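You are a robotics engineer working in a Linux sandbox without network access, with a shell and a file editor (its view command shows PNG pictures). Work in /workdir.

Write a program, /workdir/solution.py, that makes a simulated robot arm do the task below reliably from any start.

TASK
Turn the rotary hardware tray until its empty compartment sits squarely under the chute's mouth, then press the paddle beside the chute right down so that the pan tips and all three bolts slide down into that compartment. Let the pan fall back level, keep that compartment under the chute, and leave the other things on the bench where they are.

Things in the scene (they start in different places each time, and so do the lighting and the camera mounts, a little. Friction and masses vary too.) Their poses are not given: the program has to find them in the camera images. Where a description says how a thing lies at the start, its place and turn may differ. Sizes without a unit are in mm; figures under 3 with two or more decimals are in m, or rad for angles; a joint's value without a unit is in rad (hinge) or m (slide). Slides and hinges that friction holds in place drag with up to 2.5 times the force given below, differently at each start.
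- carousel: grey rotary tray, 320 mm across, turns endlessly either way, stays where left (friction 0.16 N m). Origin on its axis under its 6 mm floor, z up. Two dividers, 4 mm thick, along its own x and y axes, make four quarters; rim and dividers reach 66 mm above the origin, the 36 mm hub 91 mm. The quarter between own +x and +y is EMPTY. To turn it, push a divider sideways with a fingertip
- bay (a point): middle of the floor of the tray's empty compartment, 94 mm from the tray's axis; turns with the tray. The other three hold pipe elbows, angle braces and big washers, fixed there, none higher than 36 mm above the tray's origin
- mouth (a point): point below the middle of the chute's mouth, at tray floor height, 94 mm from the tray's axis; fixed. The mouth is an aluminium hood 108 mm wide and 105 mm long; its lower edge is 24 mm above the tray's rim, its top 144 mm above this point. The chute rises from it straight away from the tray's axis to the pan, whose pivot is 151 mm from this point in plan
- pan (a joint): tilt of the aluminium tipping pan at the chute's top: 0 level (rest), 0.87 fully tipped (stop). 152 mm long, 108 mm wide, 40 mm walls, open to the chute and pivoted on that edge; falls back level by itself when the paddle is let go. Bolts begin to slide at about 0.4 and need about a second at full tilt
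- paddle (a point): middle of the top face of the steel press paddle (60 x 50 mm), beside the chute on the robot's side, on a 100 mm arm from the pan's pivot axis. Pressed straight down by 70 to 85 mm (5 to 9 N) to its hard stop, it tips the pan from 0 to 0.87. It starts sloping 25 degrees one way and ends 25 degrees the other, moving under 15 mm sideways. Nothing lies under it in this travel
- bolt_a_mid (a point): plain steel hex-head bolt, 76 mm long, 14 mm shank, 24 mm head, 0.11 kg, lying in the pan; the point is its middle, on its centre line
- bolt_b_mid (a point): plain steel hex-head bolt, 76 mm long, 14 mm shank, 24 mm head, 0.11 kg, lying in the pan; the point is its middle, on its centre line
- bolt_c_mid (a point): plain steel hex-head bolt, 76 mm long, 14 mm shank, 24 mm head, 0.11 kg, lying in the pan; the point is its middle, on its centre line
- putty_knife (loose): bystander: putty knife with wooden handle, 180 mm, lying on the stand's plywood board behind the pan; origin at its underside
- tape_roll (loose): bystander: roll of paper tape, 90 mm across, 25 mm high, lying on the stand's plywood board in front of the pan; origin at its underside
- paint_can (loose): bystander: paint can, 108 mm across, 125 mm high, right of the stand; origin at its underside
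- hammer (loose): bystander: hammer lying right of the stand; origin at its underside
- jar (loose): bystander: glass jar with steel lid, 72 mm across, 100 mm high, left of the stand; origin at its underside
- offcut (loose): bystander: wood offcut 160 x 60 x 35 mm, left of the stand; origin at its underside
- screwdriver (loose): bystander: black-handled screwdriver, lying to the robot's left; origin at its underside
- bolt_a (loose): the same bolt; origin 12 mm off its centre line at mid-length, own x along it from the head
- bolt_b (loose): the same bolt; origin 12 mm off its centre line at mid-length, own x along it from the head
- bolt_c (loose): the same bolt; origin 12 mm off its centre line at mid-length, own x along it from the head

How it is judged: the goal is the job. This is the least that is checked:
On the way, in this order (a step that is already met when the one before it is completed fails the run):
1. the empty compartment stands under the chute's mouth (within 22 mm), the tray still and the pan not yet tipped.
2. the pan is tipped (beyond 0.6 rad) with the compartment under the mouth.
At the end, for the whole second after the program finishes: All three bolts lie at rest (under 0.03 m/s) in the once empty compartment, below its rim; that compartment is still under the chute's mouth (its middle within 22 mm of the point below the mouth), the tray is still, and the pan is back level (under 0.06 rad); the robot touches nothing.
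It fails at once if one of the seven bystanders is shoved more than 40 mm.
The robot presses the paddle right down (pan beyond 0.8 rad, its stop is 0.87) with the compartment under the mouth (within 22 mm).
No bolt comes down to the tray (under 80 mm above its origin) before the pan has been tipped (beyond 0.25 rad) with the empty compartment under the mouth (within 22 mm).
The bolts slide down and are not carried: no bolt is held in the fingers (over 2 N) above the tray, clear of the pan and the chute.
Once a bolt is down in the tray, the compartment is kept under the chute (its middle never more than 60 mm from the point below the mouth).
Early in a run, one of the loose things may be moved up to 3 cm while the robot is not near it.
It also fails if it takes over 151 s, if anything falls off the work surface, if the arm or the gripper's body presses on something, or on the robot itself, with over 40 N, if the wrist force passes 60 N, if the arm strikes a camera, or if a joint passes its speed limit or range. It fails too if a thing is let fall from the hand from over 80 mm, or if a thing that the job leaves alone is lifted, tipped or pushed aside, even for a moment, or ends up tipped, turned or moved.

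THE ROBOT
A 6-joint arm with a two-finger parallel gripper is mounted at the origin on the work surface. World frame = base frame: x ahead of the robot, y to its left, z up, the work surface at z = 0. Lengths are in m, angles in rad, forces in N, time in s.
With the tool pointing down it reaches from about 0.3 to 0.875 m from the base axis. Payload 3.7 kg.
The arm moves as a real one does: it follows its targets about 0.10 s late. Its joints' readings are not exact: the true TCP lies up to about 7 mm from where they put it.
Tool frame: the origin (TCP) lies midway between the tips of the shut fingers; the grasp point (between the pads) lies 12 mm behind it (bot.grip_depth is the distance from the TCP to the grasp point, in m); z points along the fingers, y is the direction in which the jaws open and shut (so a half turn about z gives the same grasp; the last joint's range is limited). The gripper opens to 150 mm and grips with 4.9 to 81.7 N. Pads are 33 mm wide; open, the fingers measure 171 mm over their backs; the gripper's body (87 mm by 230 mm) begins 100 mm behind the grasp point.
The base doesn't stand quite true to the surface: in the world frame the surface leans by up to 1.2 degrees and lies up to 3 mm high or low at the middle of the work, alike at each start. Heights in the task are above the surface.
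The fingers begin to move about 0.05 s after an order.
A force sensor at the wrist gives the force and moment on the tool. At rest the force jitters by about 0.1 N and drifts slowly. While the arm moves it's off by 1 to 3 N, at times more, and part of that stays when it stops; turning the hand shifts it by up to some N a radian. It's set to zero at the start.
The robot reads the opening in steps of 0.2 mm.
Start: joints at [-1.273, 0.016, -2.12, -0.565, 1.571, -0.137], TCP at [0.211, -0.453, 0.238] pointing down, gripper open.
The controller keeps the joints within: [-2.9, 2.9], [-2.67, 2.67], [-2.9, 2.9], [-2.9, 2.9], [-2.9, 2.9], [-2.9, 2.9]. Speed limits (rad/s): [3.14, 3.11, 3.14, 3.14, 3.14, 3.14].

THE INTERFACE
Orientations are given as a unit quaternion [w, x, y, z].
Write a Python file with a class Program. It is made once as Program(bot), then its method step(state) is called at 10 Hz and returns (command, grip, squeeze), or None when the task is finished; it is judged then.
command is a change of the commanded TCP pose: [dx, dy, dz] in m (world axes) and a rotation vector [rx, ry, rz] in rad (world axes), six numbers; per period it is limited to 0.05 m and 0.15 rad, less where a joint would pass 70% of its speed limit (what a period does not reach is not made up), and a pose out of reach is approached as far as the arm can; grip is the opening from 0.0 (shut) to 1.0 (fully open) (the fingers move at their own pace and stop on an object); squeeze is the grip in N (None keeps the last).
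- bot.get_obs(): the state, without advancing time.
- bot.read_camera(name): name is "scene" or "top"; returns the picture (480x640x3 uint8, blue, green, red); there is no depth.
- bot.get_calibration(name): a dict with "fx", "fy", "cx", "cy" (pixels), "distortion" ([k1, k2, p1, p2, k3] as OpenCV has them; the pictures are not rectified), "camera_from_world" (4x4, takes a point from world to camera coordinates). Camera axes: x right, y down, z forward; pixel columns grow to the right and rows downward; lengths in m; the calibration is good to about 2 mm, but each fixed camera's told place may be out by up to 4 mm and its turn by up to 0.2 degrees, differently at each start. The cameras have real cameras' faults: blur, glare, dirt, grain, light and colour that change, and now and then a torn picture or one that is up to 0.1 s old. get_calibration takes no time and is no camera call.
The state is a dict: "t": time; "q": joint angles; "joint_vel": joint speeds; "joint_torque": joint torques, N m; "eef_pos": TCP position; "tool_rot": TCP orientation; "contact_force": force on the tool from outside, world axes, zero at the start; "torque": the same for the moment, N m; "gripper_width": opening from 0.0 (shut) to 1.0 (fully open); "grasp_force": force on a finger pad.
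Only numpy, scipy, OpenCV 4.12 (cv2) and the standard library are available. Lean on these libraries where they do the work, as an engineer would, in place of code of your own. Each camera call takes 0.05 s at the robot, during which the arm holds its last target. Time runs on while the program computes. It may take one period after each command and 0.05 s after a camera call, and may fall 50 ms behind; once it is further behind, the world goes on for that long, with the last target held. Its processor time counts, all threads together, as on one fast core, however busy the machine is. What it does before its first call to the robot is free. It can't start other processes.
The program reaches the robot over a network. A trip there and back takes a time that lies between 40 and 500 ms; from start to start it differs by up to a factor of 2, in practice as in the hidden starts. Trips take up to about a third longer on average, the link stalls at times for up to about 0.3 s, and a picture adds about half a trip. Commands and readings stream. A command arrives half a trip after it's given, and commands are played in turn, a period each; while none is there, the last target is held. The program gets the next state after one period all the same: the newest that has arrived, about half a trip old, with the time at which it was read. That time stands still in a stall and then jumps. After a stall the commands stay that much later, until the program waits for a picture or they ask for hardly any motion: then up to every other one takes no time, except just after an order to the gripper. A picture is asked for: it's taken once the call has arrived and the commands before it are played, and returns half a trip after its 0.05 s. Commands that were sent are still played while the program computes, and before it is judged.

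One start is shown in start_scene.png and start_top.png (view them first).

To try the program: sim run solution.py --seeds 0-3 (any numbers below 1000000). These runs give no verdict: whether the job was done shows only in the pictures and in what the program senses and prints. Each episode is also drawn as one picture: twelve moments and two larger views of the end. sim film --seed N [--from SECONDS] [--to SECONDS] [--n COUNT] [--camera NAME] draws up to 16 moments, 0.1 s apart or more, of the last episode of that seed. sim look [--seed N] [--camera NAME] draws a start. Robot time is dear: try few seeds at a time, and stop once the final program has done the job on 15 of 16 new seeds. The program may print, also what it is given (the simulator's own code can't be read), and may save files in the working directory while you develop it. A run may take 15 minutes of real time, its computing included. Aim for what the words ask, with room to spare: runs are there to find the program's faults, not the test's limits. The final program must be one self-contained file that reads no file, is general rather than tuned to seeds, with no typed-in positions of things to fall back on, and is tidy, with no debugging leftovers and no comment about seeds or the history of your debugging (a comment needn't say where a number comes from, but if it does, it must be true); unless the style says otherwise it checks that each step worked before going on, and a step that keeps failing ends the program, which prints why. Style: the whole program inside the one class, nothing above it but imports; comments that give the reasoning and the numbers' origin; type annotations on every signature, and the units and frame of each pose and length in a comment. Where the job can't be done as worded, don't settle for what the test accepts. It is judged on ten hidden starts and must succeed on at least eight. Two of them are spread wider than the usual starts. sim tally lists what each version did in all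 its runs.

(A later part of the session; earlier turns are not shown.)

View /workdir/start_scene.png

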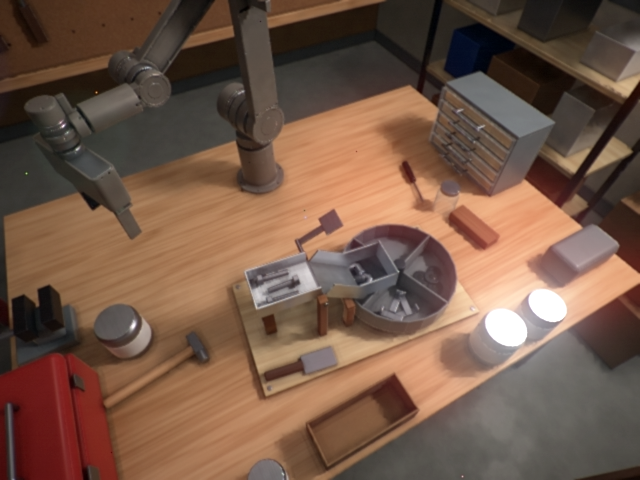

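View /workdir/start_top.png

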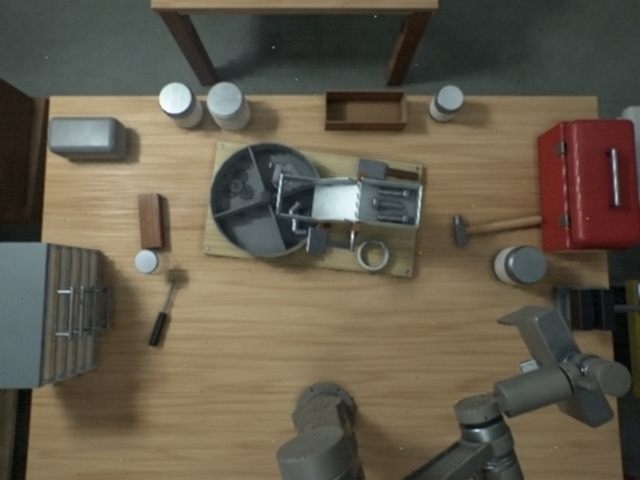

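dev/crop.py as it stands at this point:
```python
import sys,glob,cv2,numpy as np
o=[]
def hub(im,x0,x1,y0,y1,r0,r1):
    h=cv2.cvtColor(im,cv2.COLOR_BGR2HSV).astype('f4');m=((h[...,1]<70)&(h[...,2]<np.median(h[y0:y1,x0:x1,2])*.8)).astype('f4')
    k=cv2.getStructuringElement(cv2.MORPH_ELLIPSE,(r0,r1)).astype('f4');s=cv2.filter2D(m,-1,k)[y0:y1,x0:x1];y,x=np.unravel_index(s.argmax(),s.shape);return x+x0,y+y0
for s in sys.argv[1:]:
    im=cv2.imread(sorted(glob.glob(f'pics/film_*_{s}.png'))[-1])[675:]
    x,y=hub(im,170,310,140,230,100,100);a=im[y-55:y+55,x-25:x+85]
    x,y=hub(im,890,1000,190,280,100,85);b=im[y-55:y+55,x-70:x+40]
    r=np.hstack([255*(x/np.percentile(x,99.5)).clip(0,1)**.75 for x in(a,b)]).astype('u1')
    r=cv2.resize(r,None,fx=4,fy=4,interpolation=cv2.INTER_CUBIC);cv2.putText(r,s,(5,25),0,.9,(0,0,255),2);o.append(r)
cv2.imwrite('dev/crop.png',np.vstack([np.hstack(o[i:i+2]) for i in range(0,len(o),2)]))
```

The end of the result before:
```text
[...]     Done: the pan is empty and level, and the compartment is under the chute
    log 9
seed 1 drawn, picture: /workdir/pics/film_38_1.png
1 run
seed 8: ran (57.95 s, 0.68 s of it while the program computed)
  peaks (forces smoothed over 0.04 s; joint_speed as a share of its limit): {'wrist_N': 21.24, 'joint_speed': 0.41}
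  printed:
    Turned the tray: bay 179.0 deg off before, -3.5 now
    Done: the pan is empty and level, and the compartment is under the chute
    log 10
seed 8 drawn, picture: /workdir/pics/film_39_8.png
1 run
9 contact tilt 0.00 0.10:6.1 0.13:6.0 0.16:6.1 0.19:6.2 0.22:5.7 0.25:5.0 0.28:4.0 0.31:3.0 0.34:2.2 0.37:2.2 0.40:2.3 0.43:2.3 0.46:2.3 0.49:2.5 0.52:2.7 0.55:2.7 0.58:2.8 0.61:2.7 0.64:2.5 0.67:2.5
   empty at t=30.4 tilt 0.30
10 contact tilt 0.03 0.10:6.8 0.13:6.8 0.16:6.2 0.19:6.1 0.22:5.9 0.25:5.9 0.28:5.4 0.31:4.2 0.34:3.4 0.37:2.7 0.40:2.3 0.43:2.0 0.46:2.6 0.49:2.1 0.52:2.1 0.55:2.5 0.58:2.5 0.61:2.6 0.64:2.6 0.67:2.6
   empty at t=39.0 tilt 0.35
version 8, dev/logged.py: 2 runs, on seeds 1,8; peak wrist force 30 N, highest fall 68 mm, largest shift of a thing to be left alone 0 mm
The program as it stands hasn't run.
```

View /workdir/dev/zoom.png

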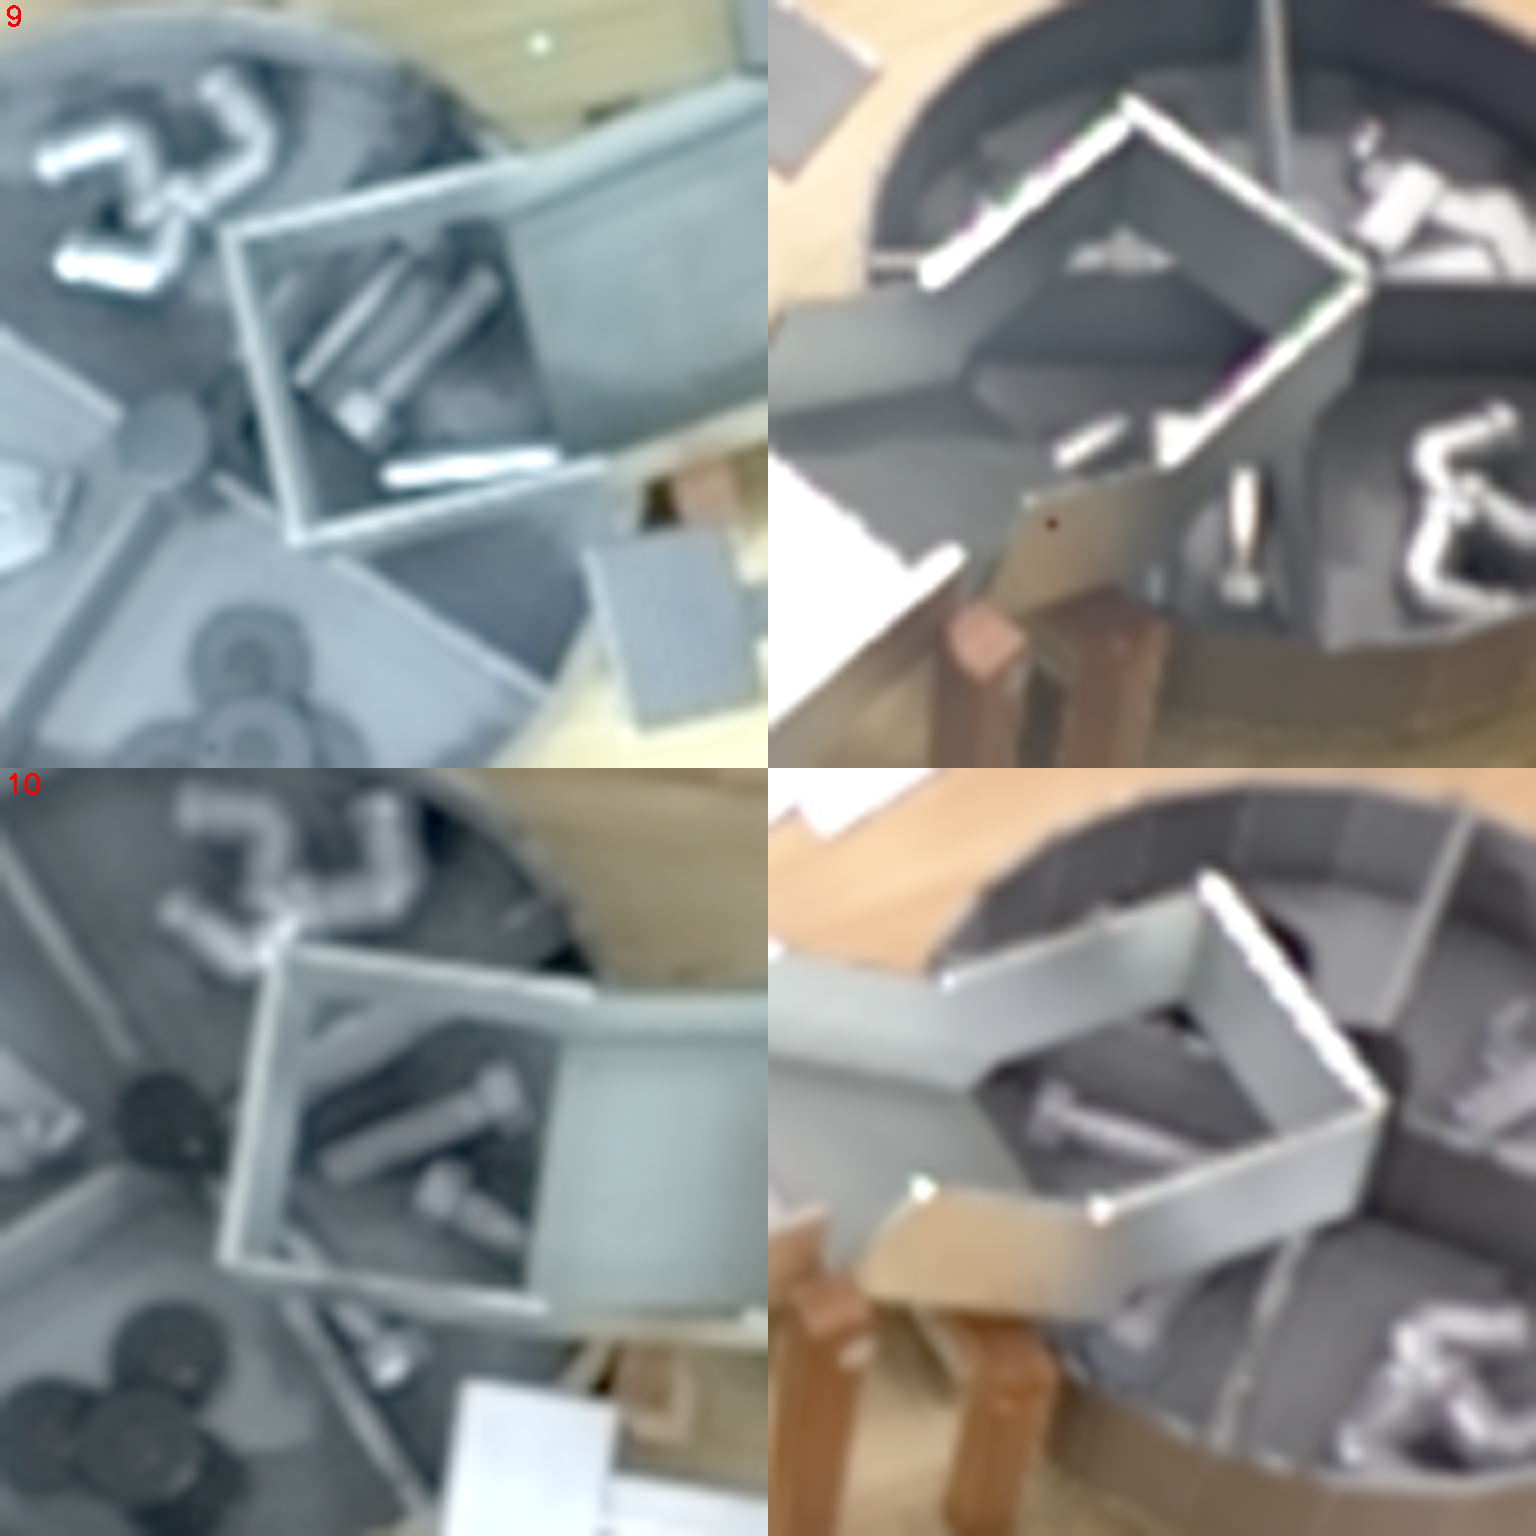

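```bash
cd /workdir; sim run solution.py --seeds 200-207 | grep -v -e drawn -e printed; python3 dev/crop.py 200 201 202 203 204 205 206 207; sim tally | tail -1
```

View /workdir/dev/crop.png

```text
seed 200: ran (57.88 s, 0.69 s of it while the program computed)
  peaks (forces smoothed over 0.04 s; joint_speed as a share of its limit): {'wrist_N': 29.74, 'joint_speed': 0.38}
    Turned the tray: bay -72.0 deg off before, 0.5 now
    Done: the pan is empty and level, and the compartment is under the chute
seed 201: ran (47.28 s, 0.72 s of it while the program computed)
  peaks (forces smoothed over 0.04 s; joint_speed as a share of its limit): {'wrist_N': 27.82, 'joint_speed': 0.33}
    Turned the tray: bay 48.0 deg off before, -2.5 now
    Done: the pan is empty and level, and the compartment is under the chute
seed 202: ran (53.33 s, 0.72 s of it while the program computed)
  peaks (forces smoothed over 0.04 s; joint_speed as a share of its limit): {'wrist_N': 31.55, 'joint_speed': 0.41}
    Turned the tray: bay -66.5 deg off before, 0.0 now
    Done: the pan is empty and level, and the compartment is under the chute
seed 203: ran (57.88 s, 0.71 s of it while the program computed)
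  peaks (forces smoothed over 0.04 s; joint_speed as a share of its limit): {'wrist_N': 30.56, 'joint_speed': 0.42}
    Turned the tray: bay -65.0 deg off before, -2.0 now
    Done: the pan is empty and level, and the compartment is under the chute
seed 204: ran (54.91 s, 0.71 s of it while the program computed)
  peaks (forces smoothed over 0.04 s; joint_speed as a share of its limit): {'wrist_N': 33.31, 'joint_speed': 0.37}
    Turned the tray: bay 126.0 deg off before, -3.5 now
    Done: the pan is empty and level, and the compartment is under the chute
seed 205: ran (51.72 s, 0.59 s of it while the program computed)
  peaks (forces smoothed over 0.04 s; joint_speed as a share of its limit): {'wrist_N': 34.44, 'joint_speed': 0.4}
    Turned the tray: bay -99.0 deg off before, -2.0 now
    Done: the pan is empty and level, and the compartment is under the chute
seed 206: ran (58.28 s, 0.76 s of it while the program computed)
  peaks (forces smoothed over 0.04 s; joint_speed as a share of its limit): {'wrist_N': 30.97, 'joint_speed': 0.35}
    Turned the tray: bay 106.5 deg off before, -2.0 now
    Done: the pan is empty and level, and the compartment is under the chute
seed 207: ran (60.8 s, 0.58 s of it while the program computed)
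  peaks (forces smoothed over 0.04 s; joint_speed as a share of its limit): {'wrist_N': 25.4, 'joint_speed': 0.39}
    Turned the tray: bay 169.5 deg off before, -1.5 now
    Done: the pan is empty and level, and the compartment is under the chute
8 run
version 9, solution.py as it stands: 8 runs, on seeds 200-207; peak wrist force 34 N, highest fall 54 mm, largest shift of a thing to be left alone 0 mm
```

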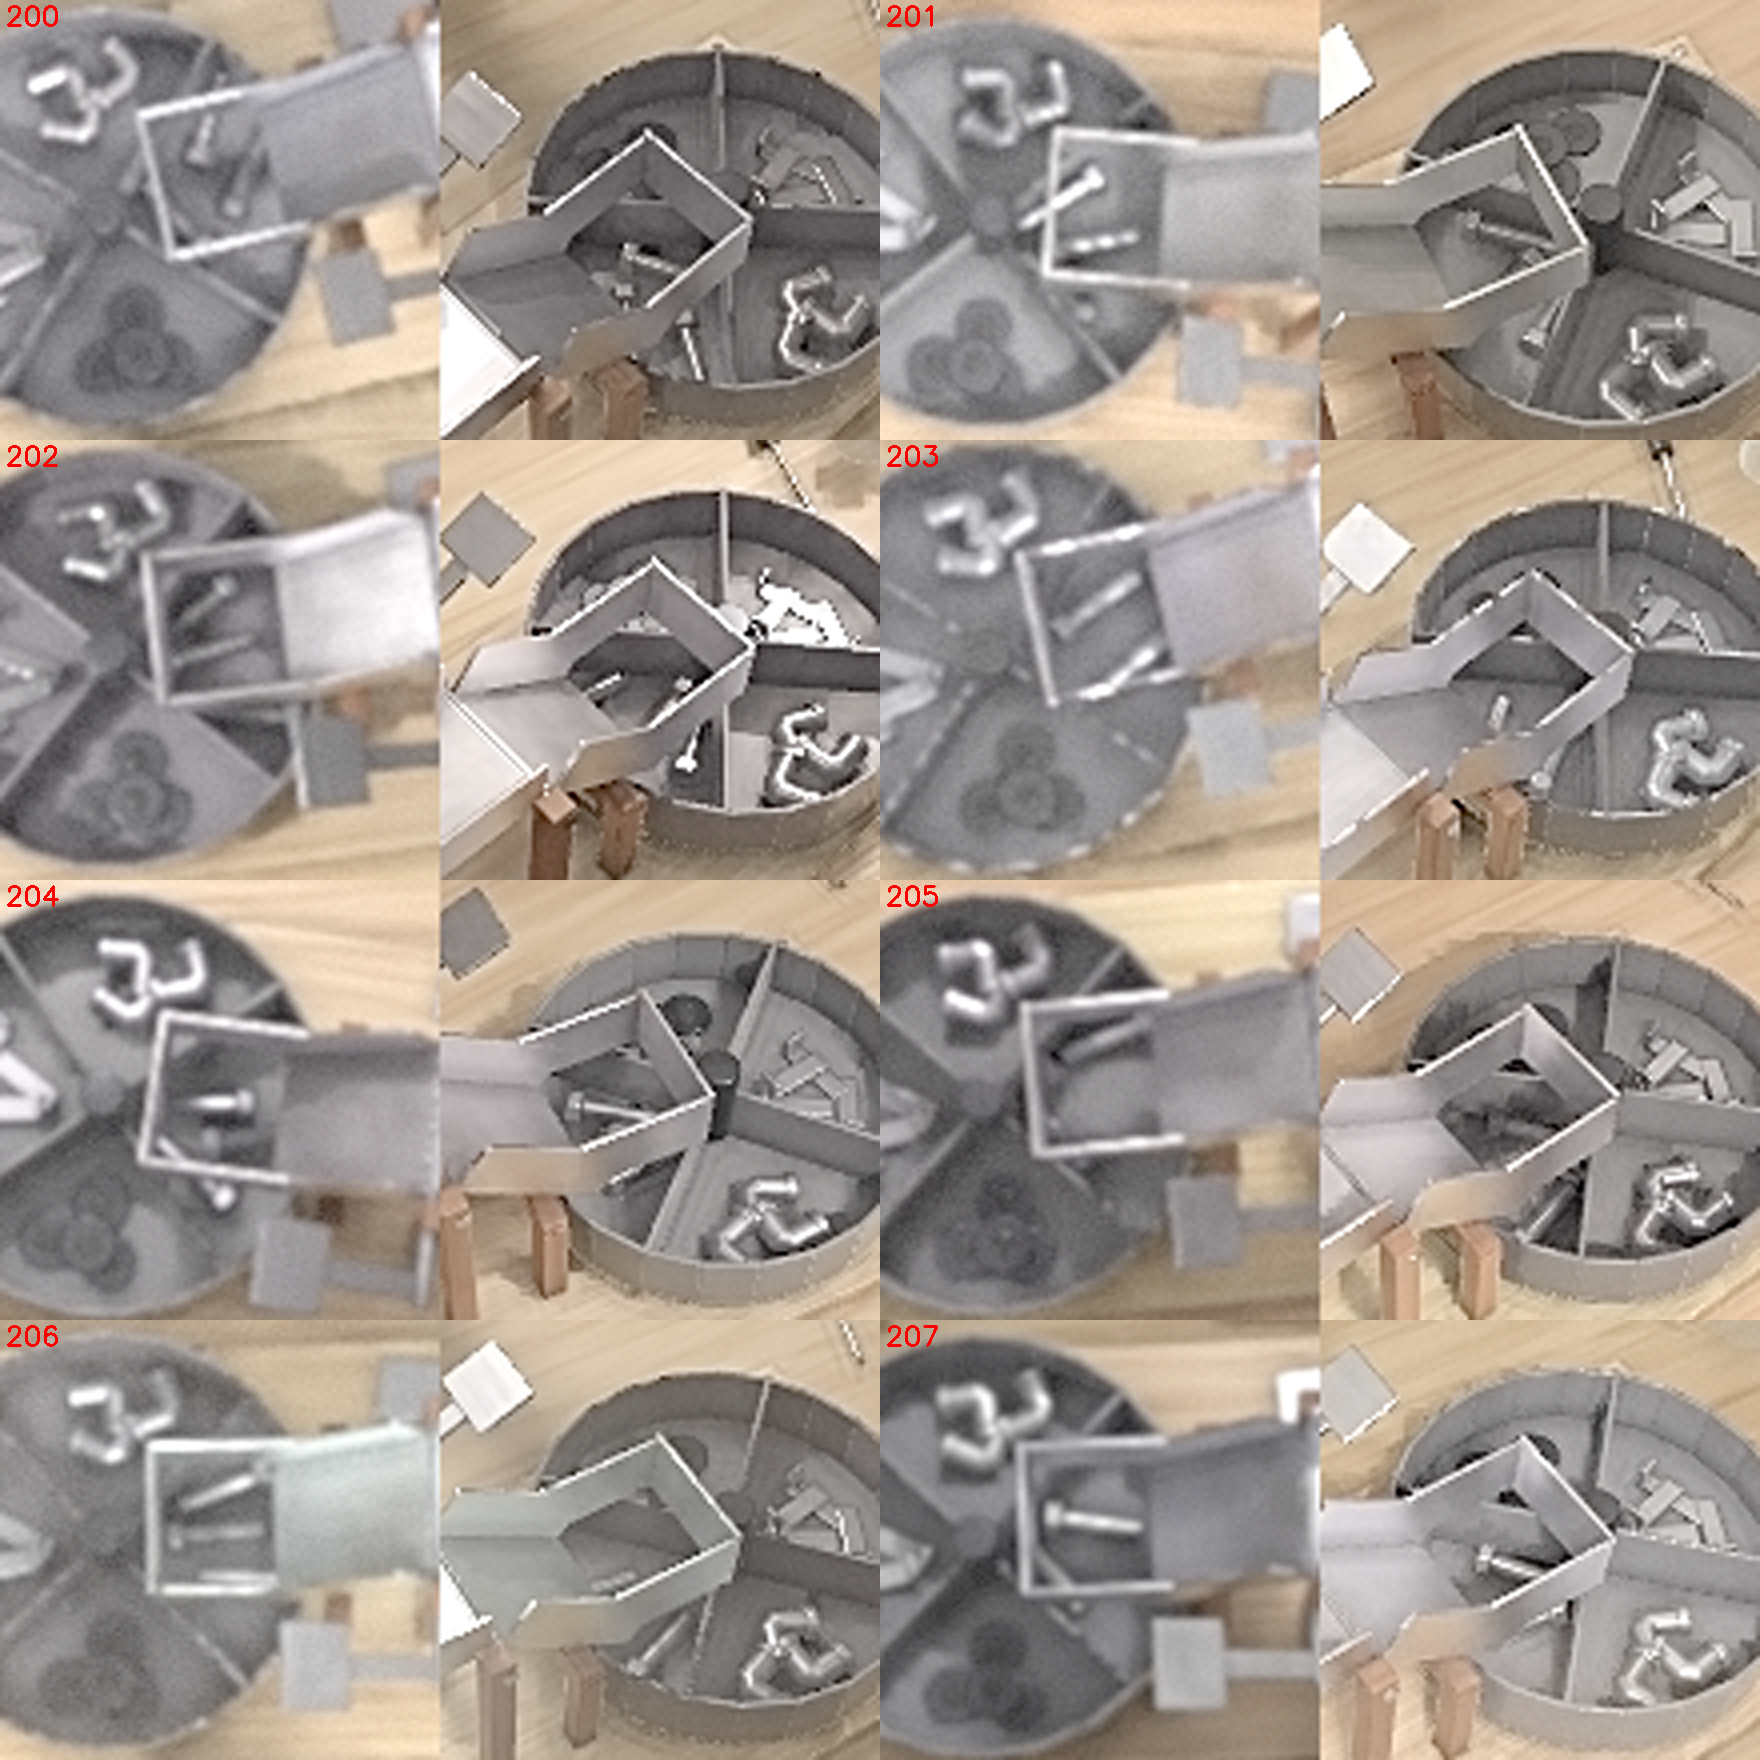

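```bash
cd /workdir; sed -e 's/fx=4,fy=4/fx=6.5,fy=6.5/' -e "s/cv2.imwrite.*/cv2.imwrite('dev\/big.png',np.vstack(o))/" -e 's/99.5/90/' -e 's/\*\*.75/**1.1/' dev/crop.py > dev/big.py; python3 dev/big.py 203 205 207; sim run solution.py --seeds 208-215 | grep -v -e drawn -e printed; python3 dev/crop.py 208 209 210 211 212 213 214 215; sim tally | tail -1
```

View /workdir/dev/big.png

View /workdir/dev/crop.png

```text
seed 208: ran (56.64 s, 0.68 s of it while the program computed)
  peaks (forces smoothed over 0.04 s; joint_speed as a share of its limit): {'wrist_N': 28.52, 'joint_speed': 0.38}
    Turned the tray: bay -177.0 deg off before, -1.5 now
    Done: the pan is empty and level, and the compartment is under the chute
seed 209: ran (56.15 s, 0.82 s of it while the program computed)
  peaks (forces smoothed over 0.04 s; joint_speed as a share of its limit): {'wrist_N': 27.95, 'joint_speed': 0.38}
    Turned the tray: bay 49.5 deg off before, -3.5 now
    Done: the pan is empty and level, and the compartment is under the chute
seed 210: ran (60.24 s, 0.61 s of it while the program computed)
  peaks (forces smoothed over 0.04 s; joint_speed as a share of its limit): {'wrist_N': 28.44, 'joint_speed': 0.38}
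    Turned the tray: bay -130.5 deg off before, 0.5 now
    Done: the pan is empty and level, and the compartment is under the chute
seed 211: ran (54.72 s, 0.66 s of it while the program computed)
  peaks (forces smoothed over 0.04 s; joint_speed as a share of its limit): {'wrist_N': 29.16, 'joint_speed': 0.38}
    Turned the tray: bay 162.5 deg off before, -2.0 now
    Done: the pan is empty and level, and the compartment is under the chute
seed 212: ran (52.95 s, 0.66 s of it while the program computed)
  peaks (forces smoothed over 0.04 s; joint_speed as a share of its limit): {'wrist_N': 29.39, 'joint_speed': 0.37}
    Turned the tray: bay -102.5 deg off before, -0.5 now
    Done: the pan is empty and level, and the compartment is under the chute
seed 213: ran (56.76 s, 0.67 s of it while the program computed)
  peaks (forces smoothed over 0.04 s; joint_speed as a share of its limit): {'wrist_N': 33.54, 'joint_speed': 0.36}
    Turned the tray: bay -66.5 deg off before, -0.5 now
    Done: the pan is empty and level, and the compartment is under the chute
seed 214: ran (50.52 s, 0.81 s of it while the program computed)
  peaks (forces smoothed over 0.04 s; joint_speed as a share of its limit): {'wrist_N': 33.37, 'joint_speed': 0.42}
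    Turned the tray: bay -94.5 deg off before, -0.5 now
    Done: the pan is empty and level, and the compartment is under the chute
seed 215: ran (62.08 s, 0.82 s of it while the program computed)
  peaks (forces smoothed over 0.04 s; joint_speed as a share of its limit): {'wrist_N': 21.4, 'joint_speed': 0.37}
    Turned the tray: bay -50.0 deg off before, -3.5 now
    Done: the pan is empty and level, and the compartment is under the chute
8 run
version 9, solution.py as it stands: 16 runs, on seeds 200-215; peak wrist force 34 N, highest fall 68 mm, largest shift of a thing to be left alone 0 mm
```

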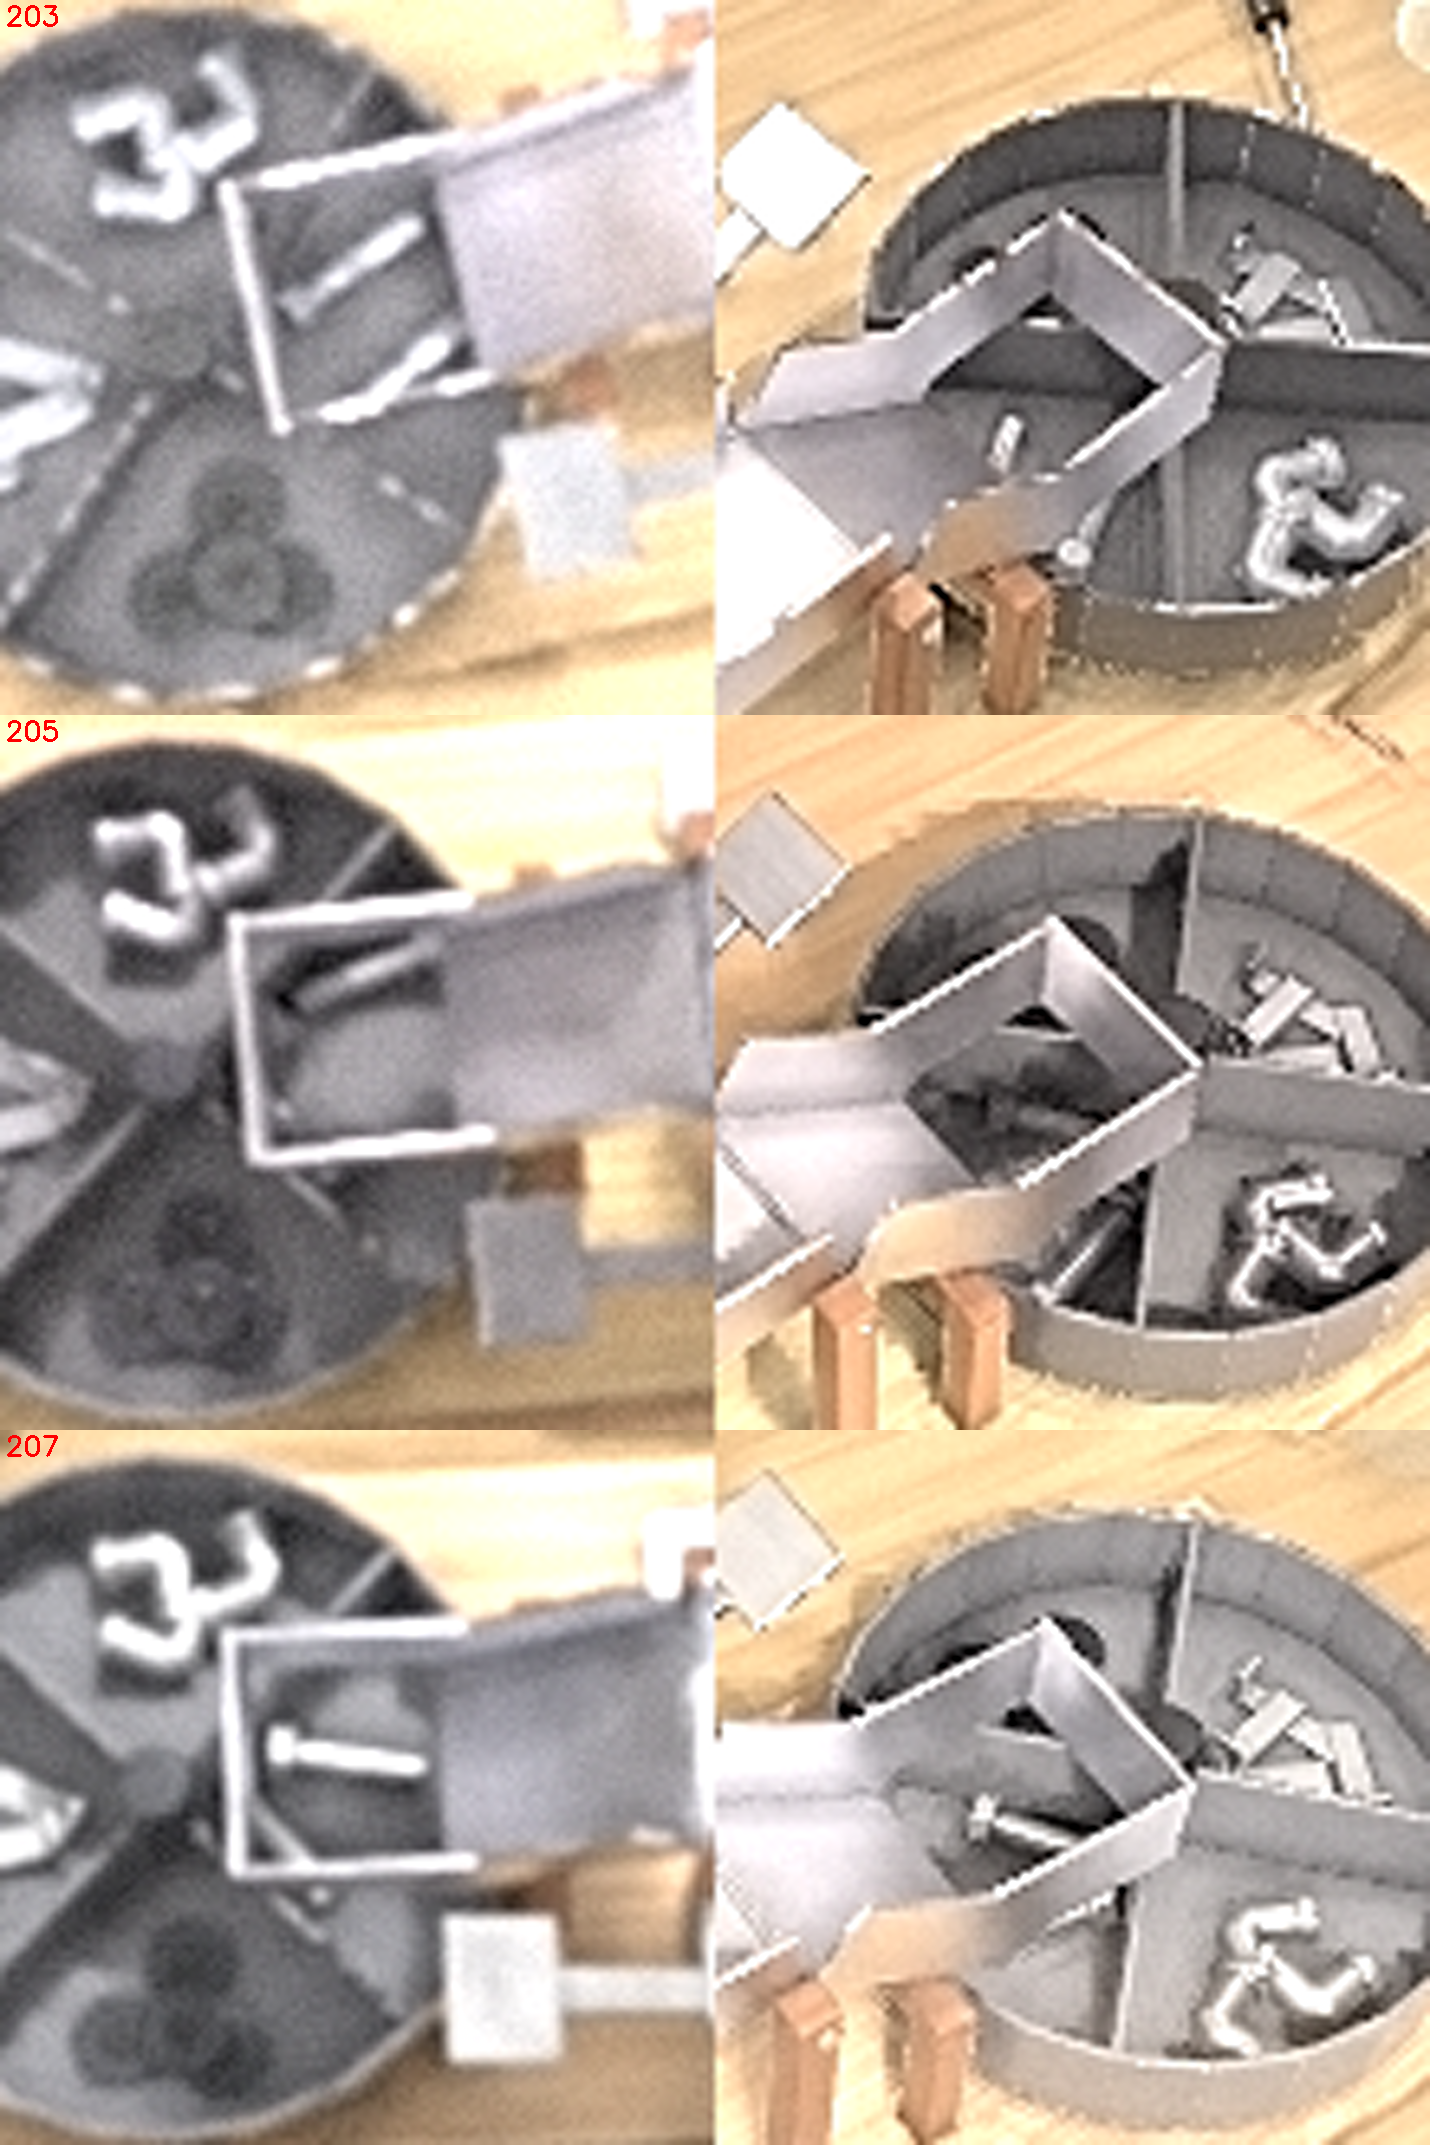

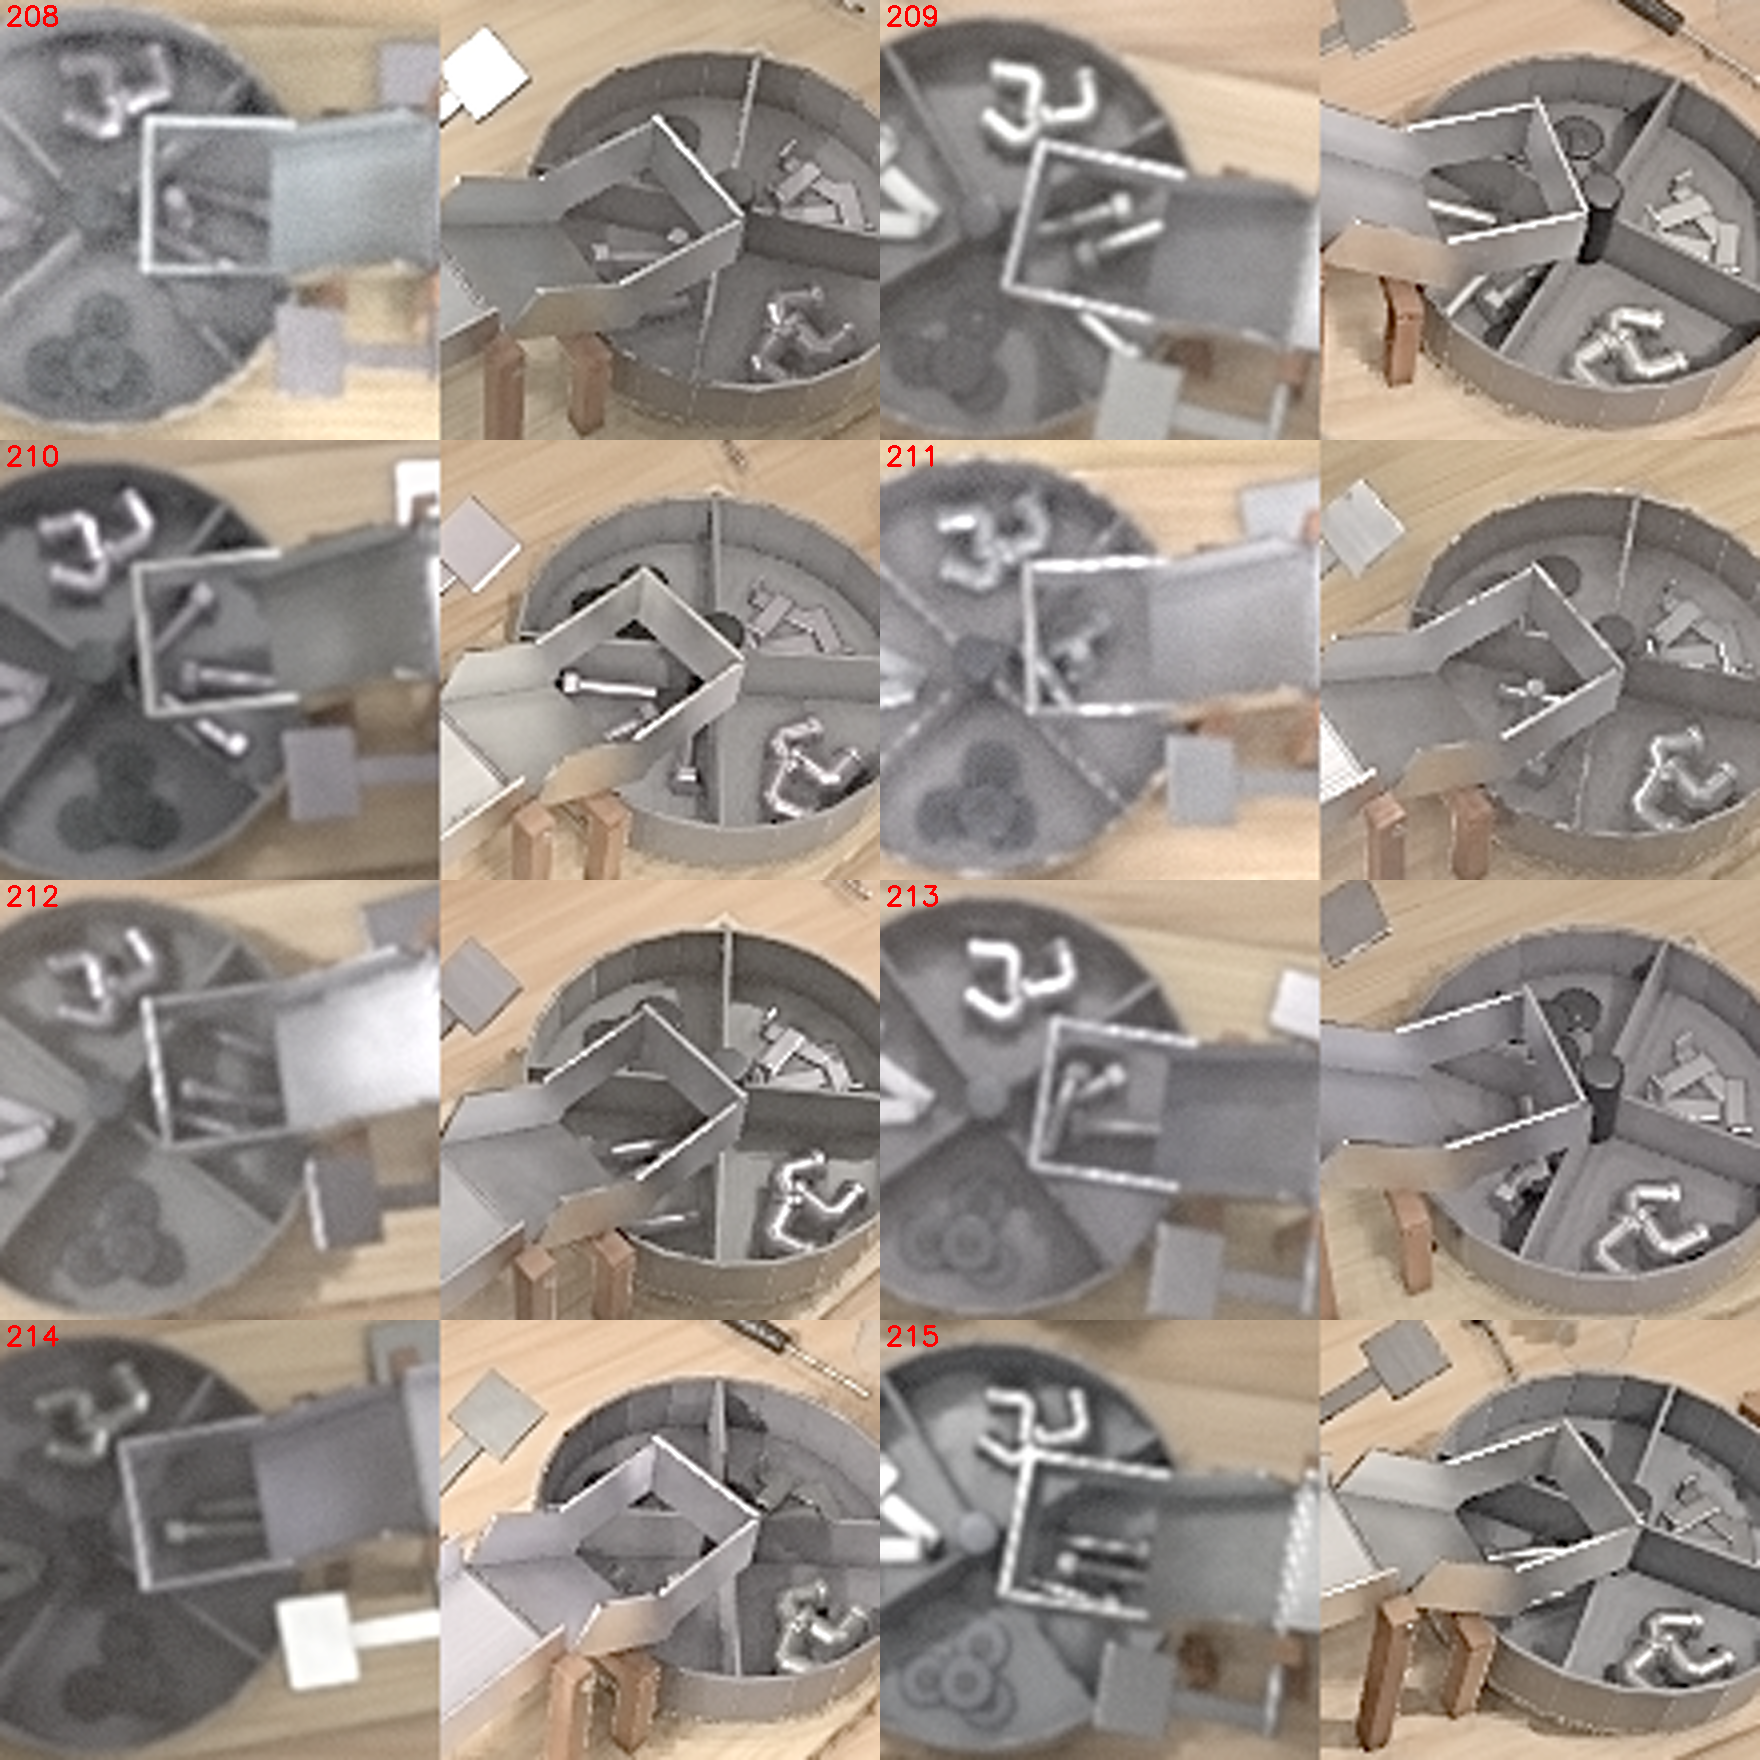

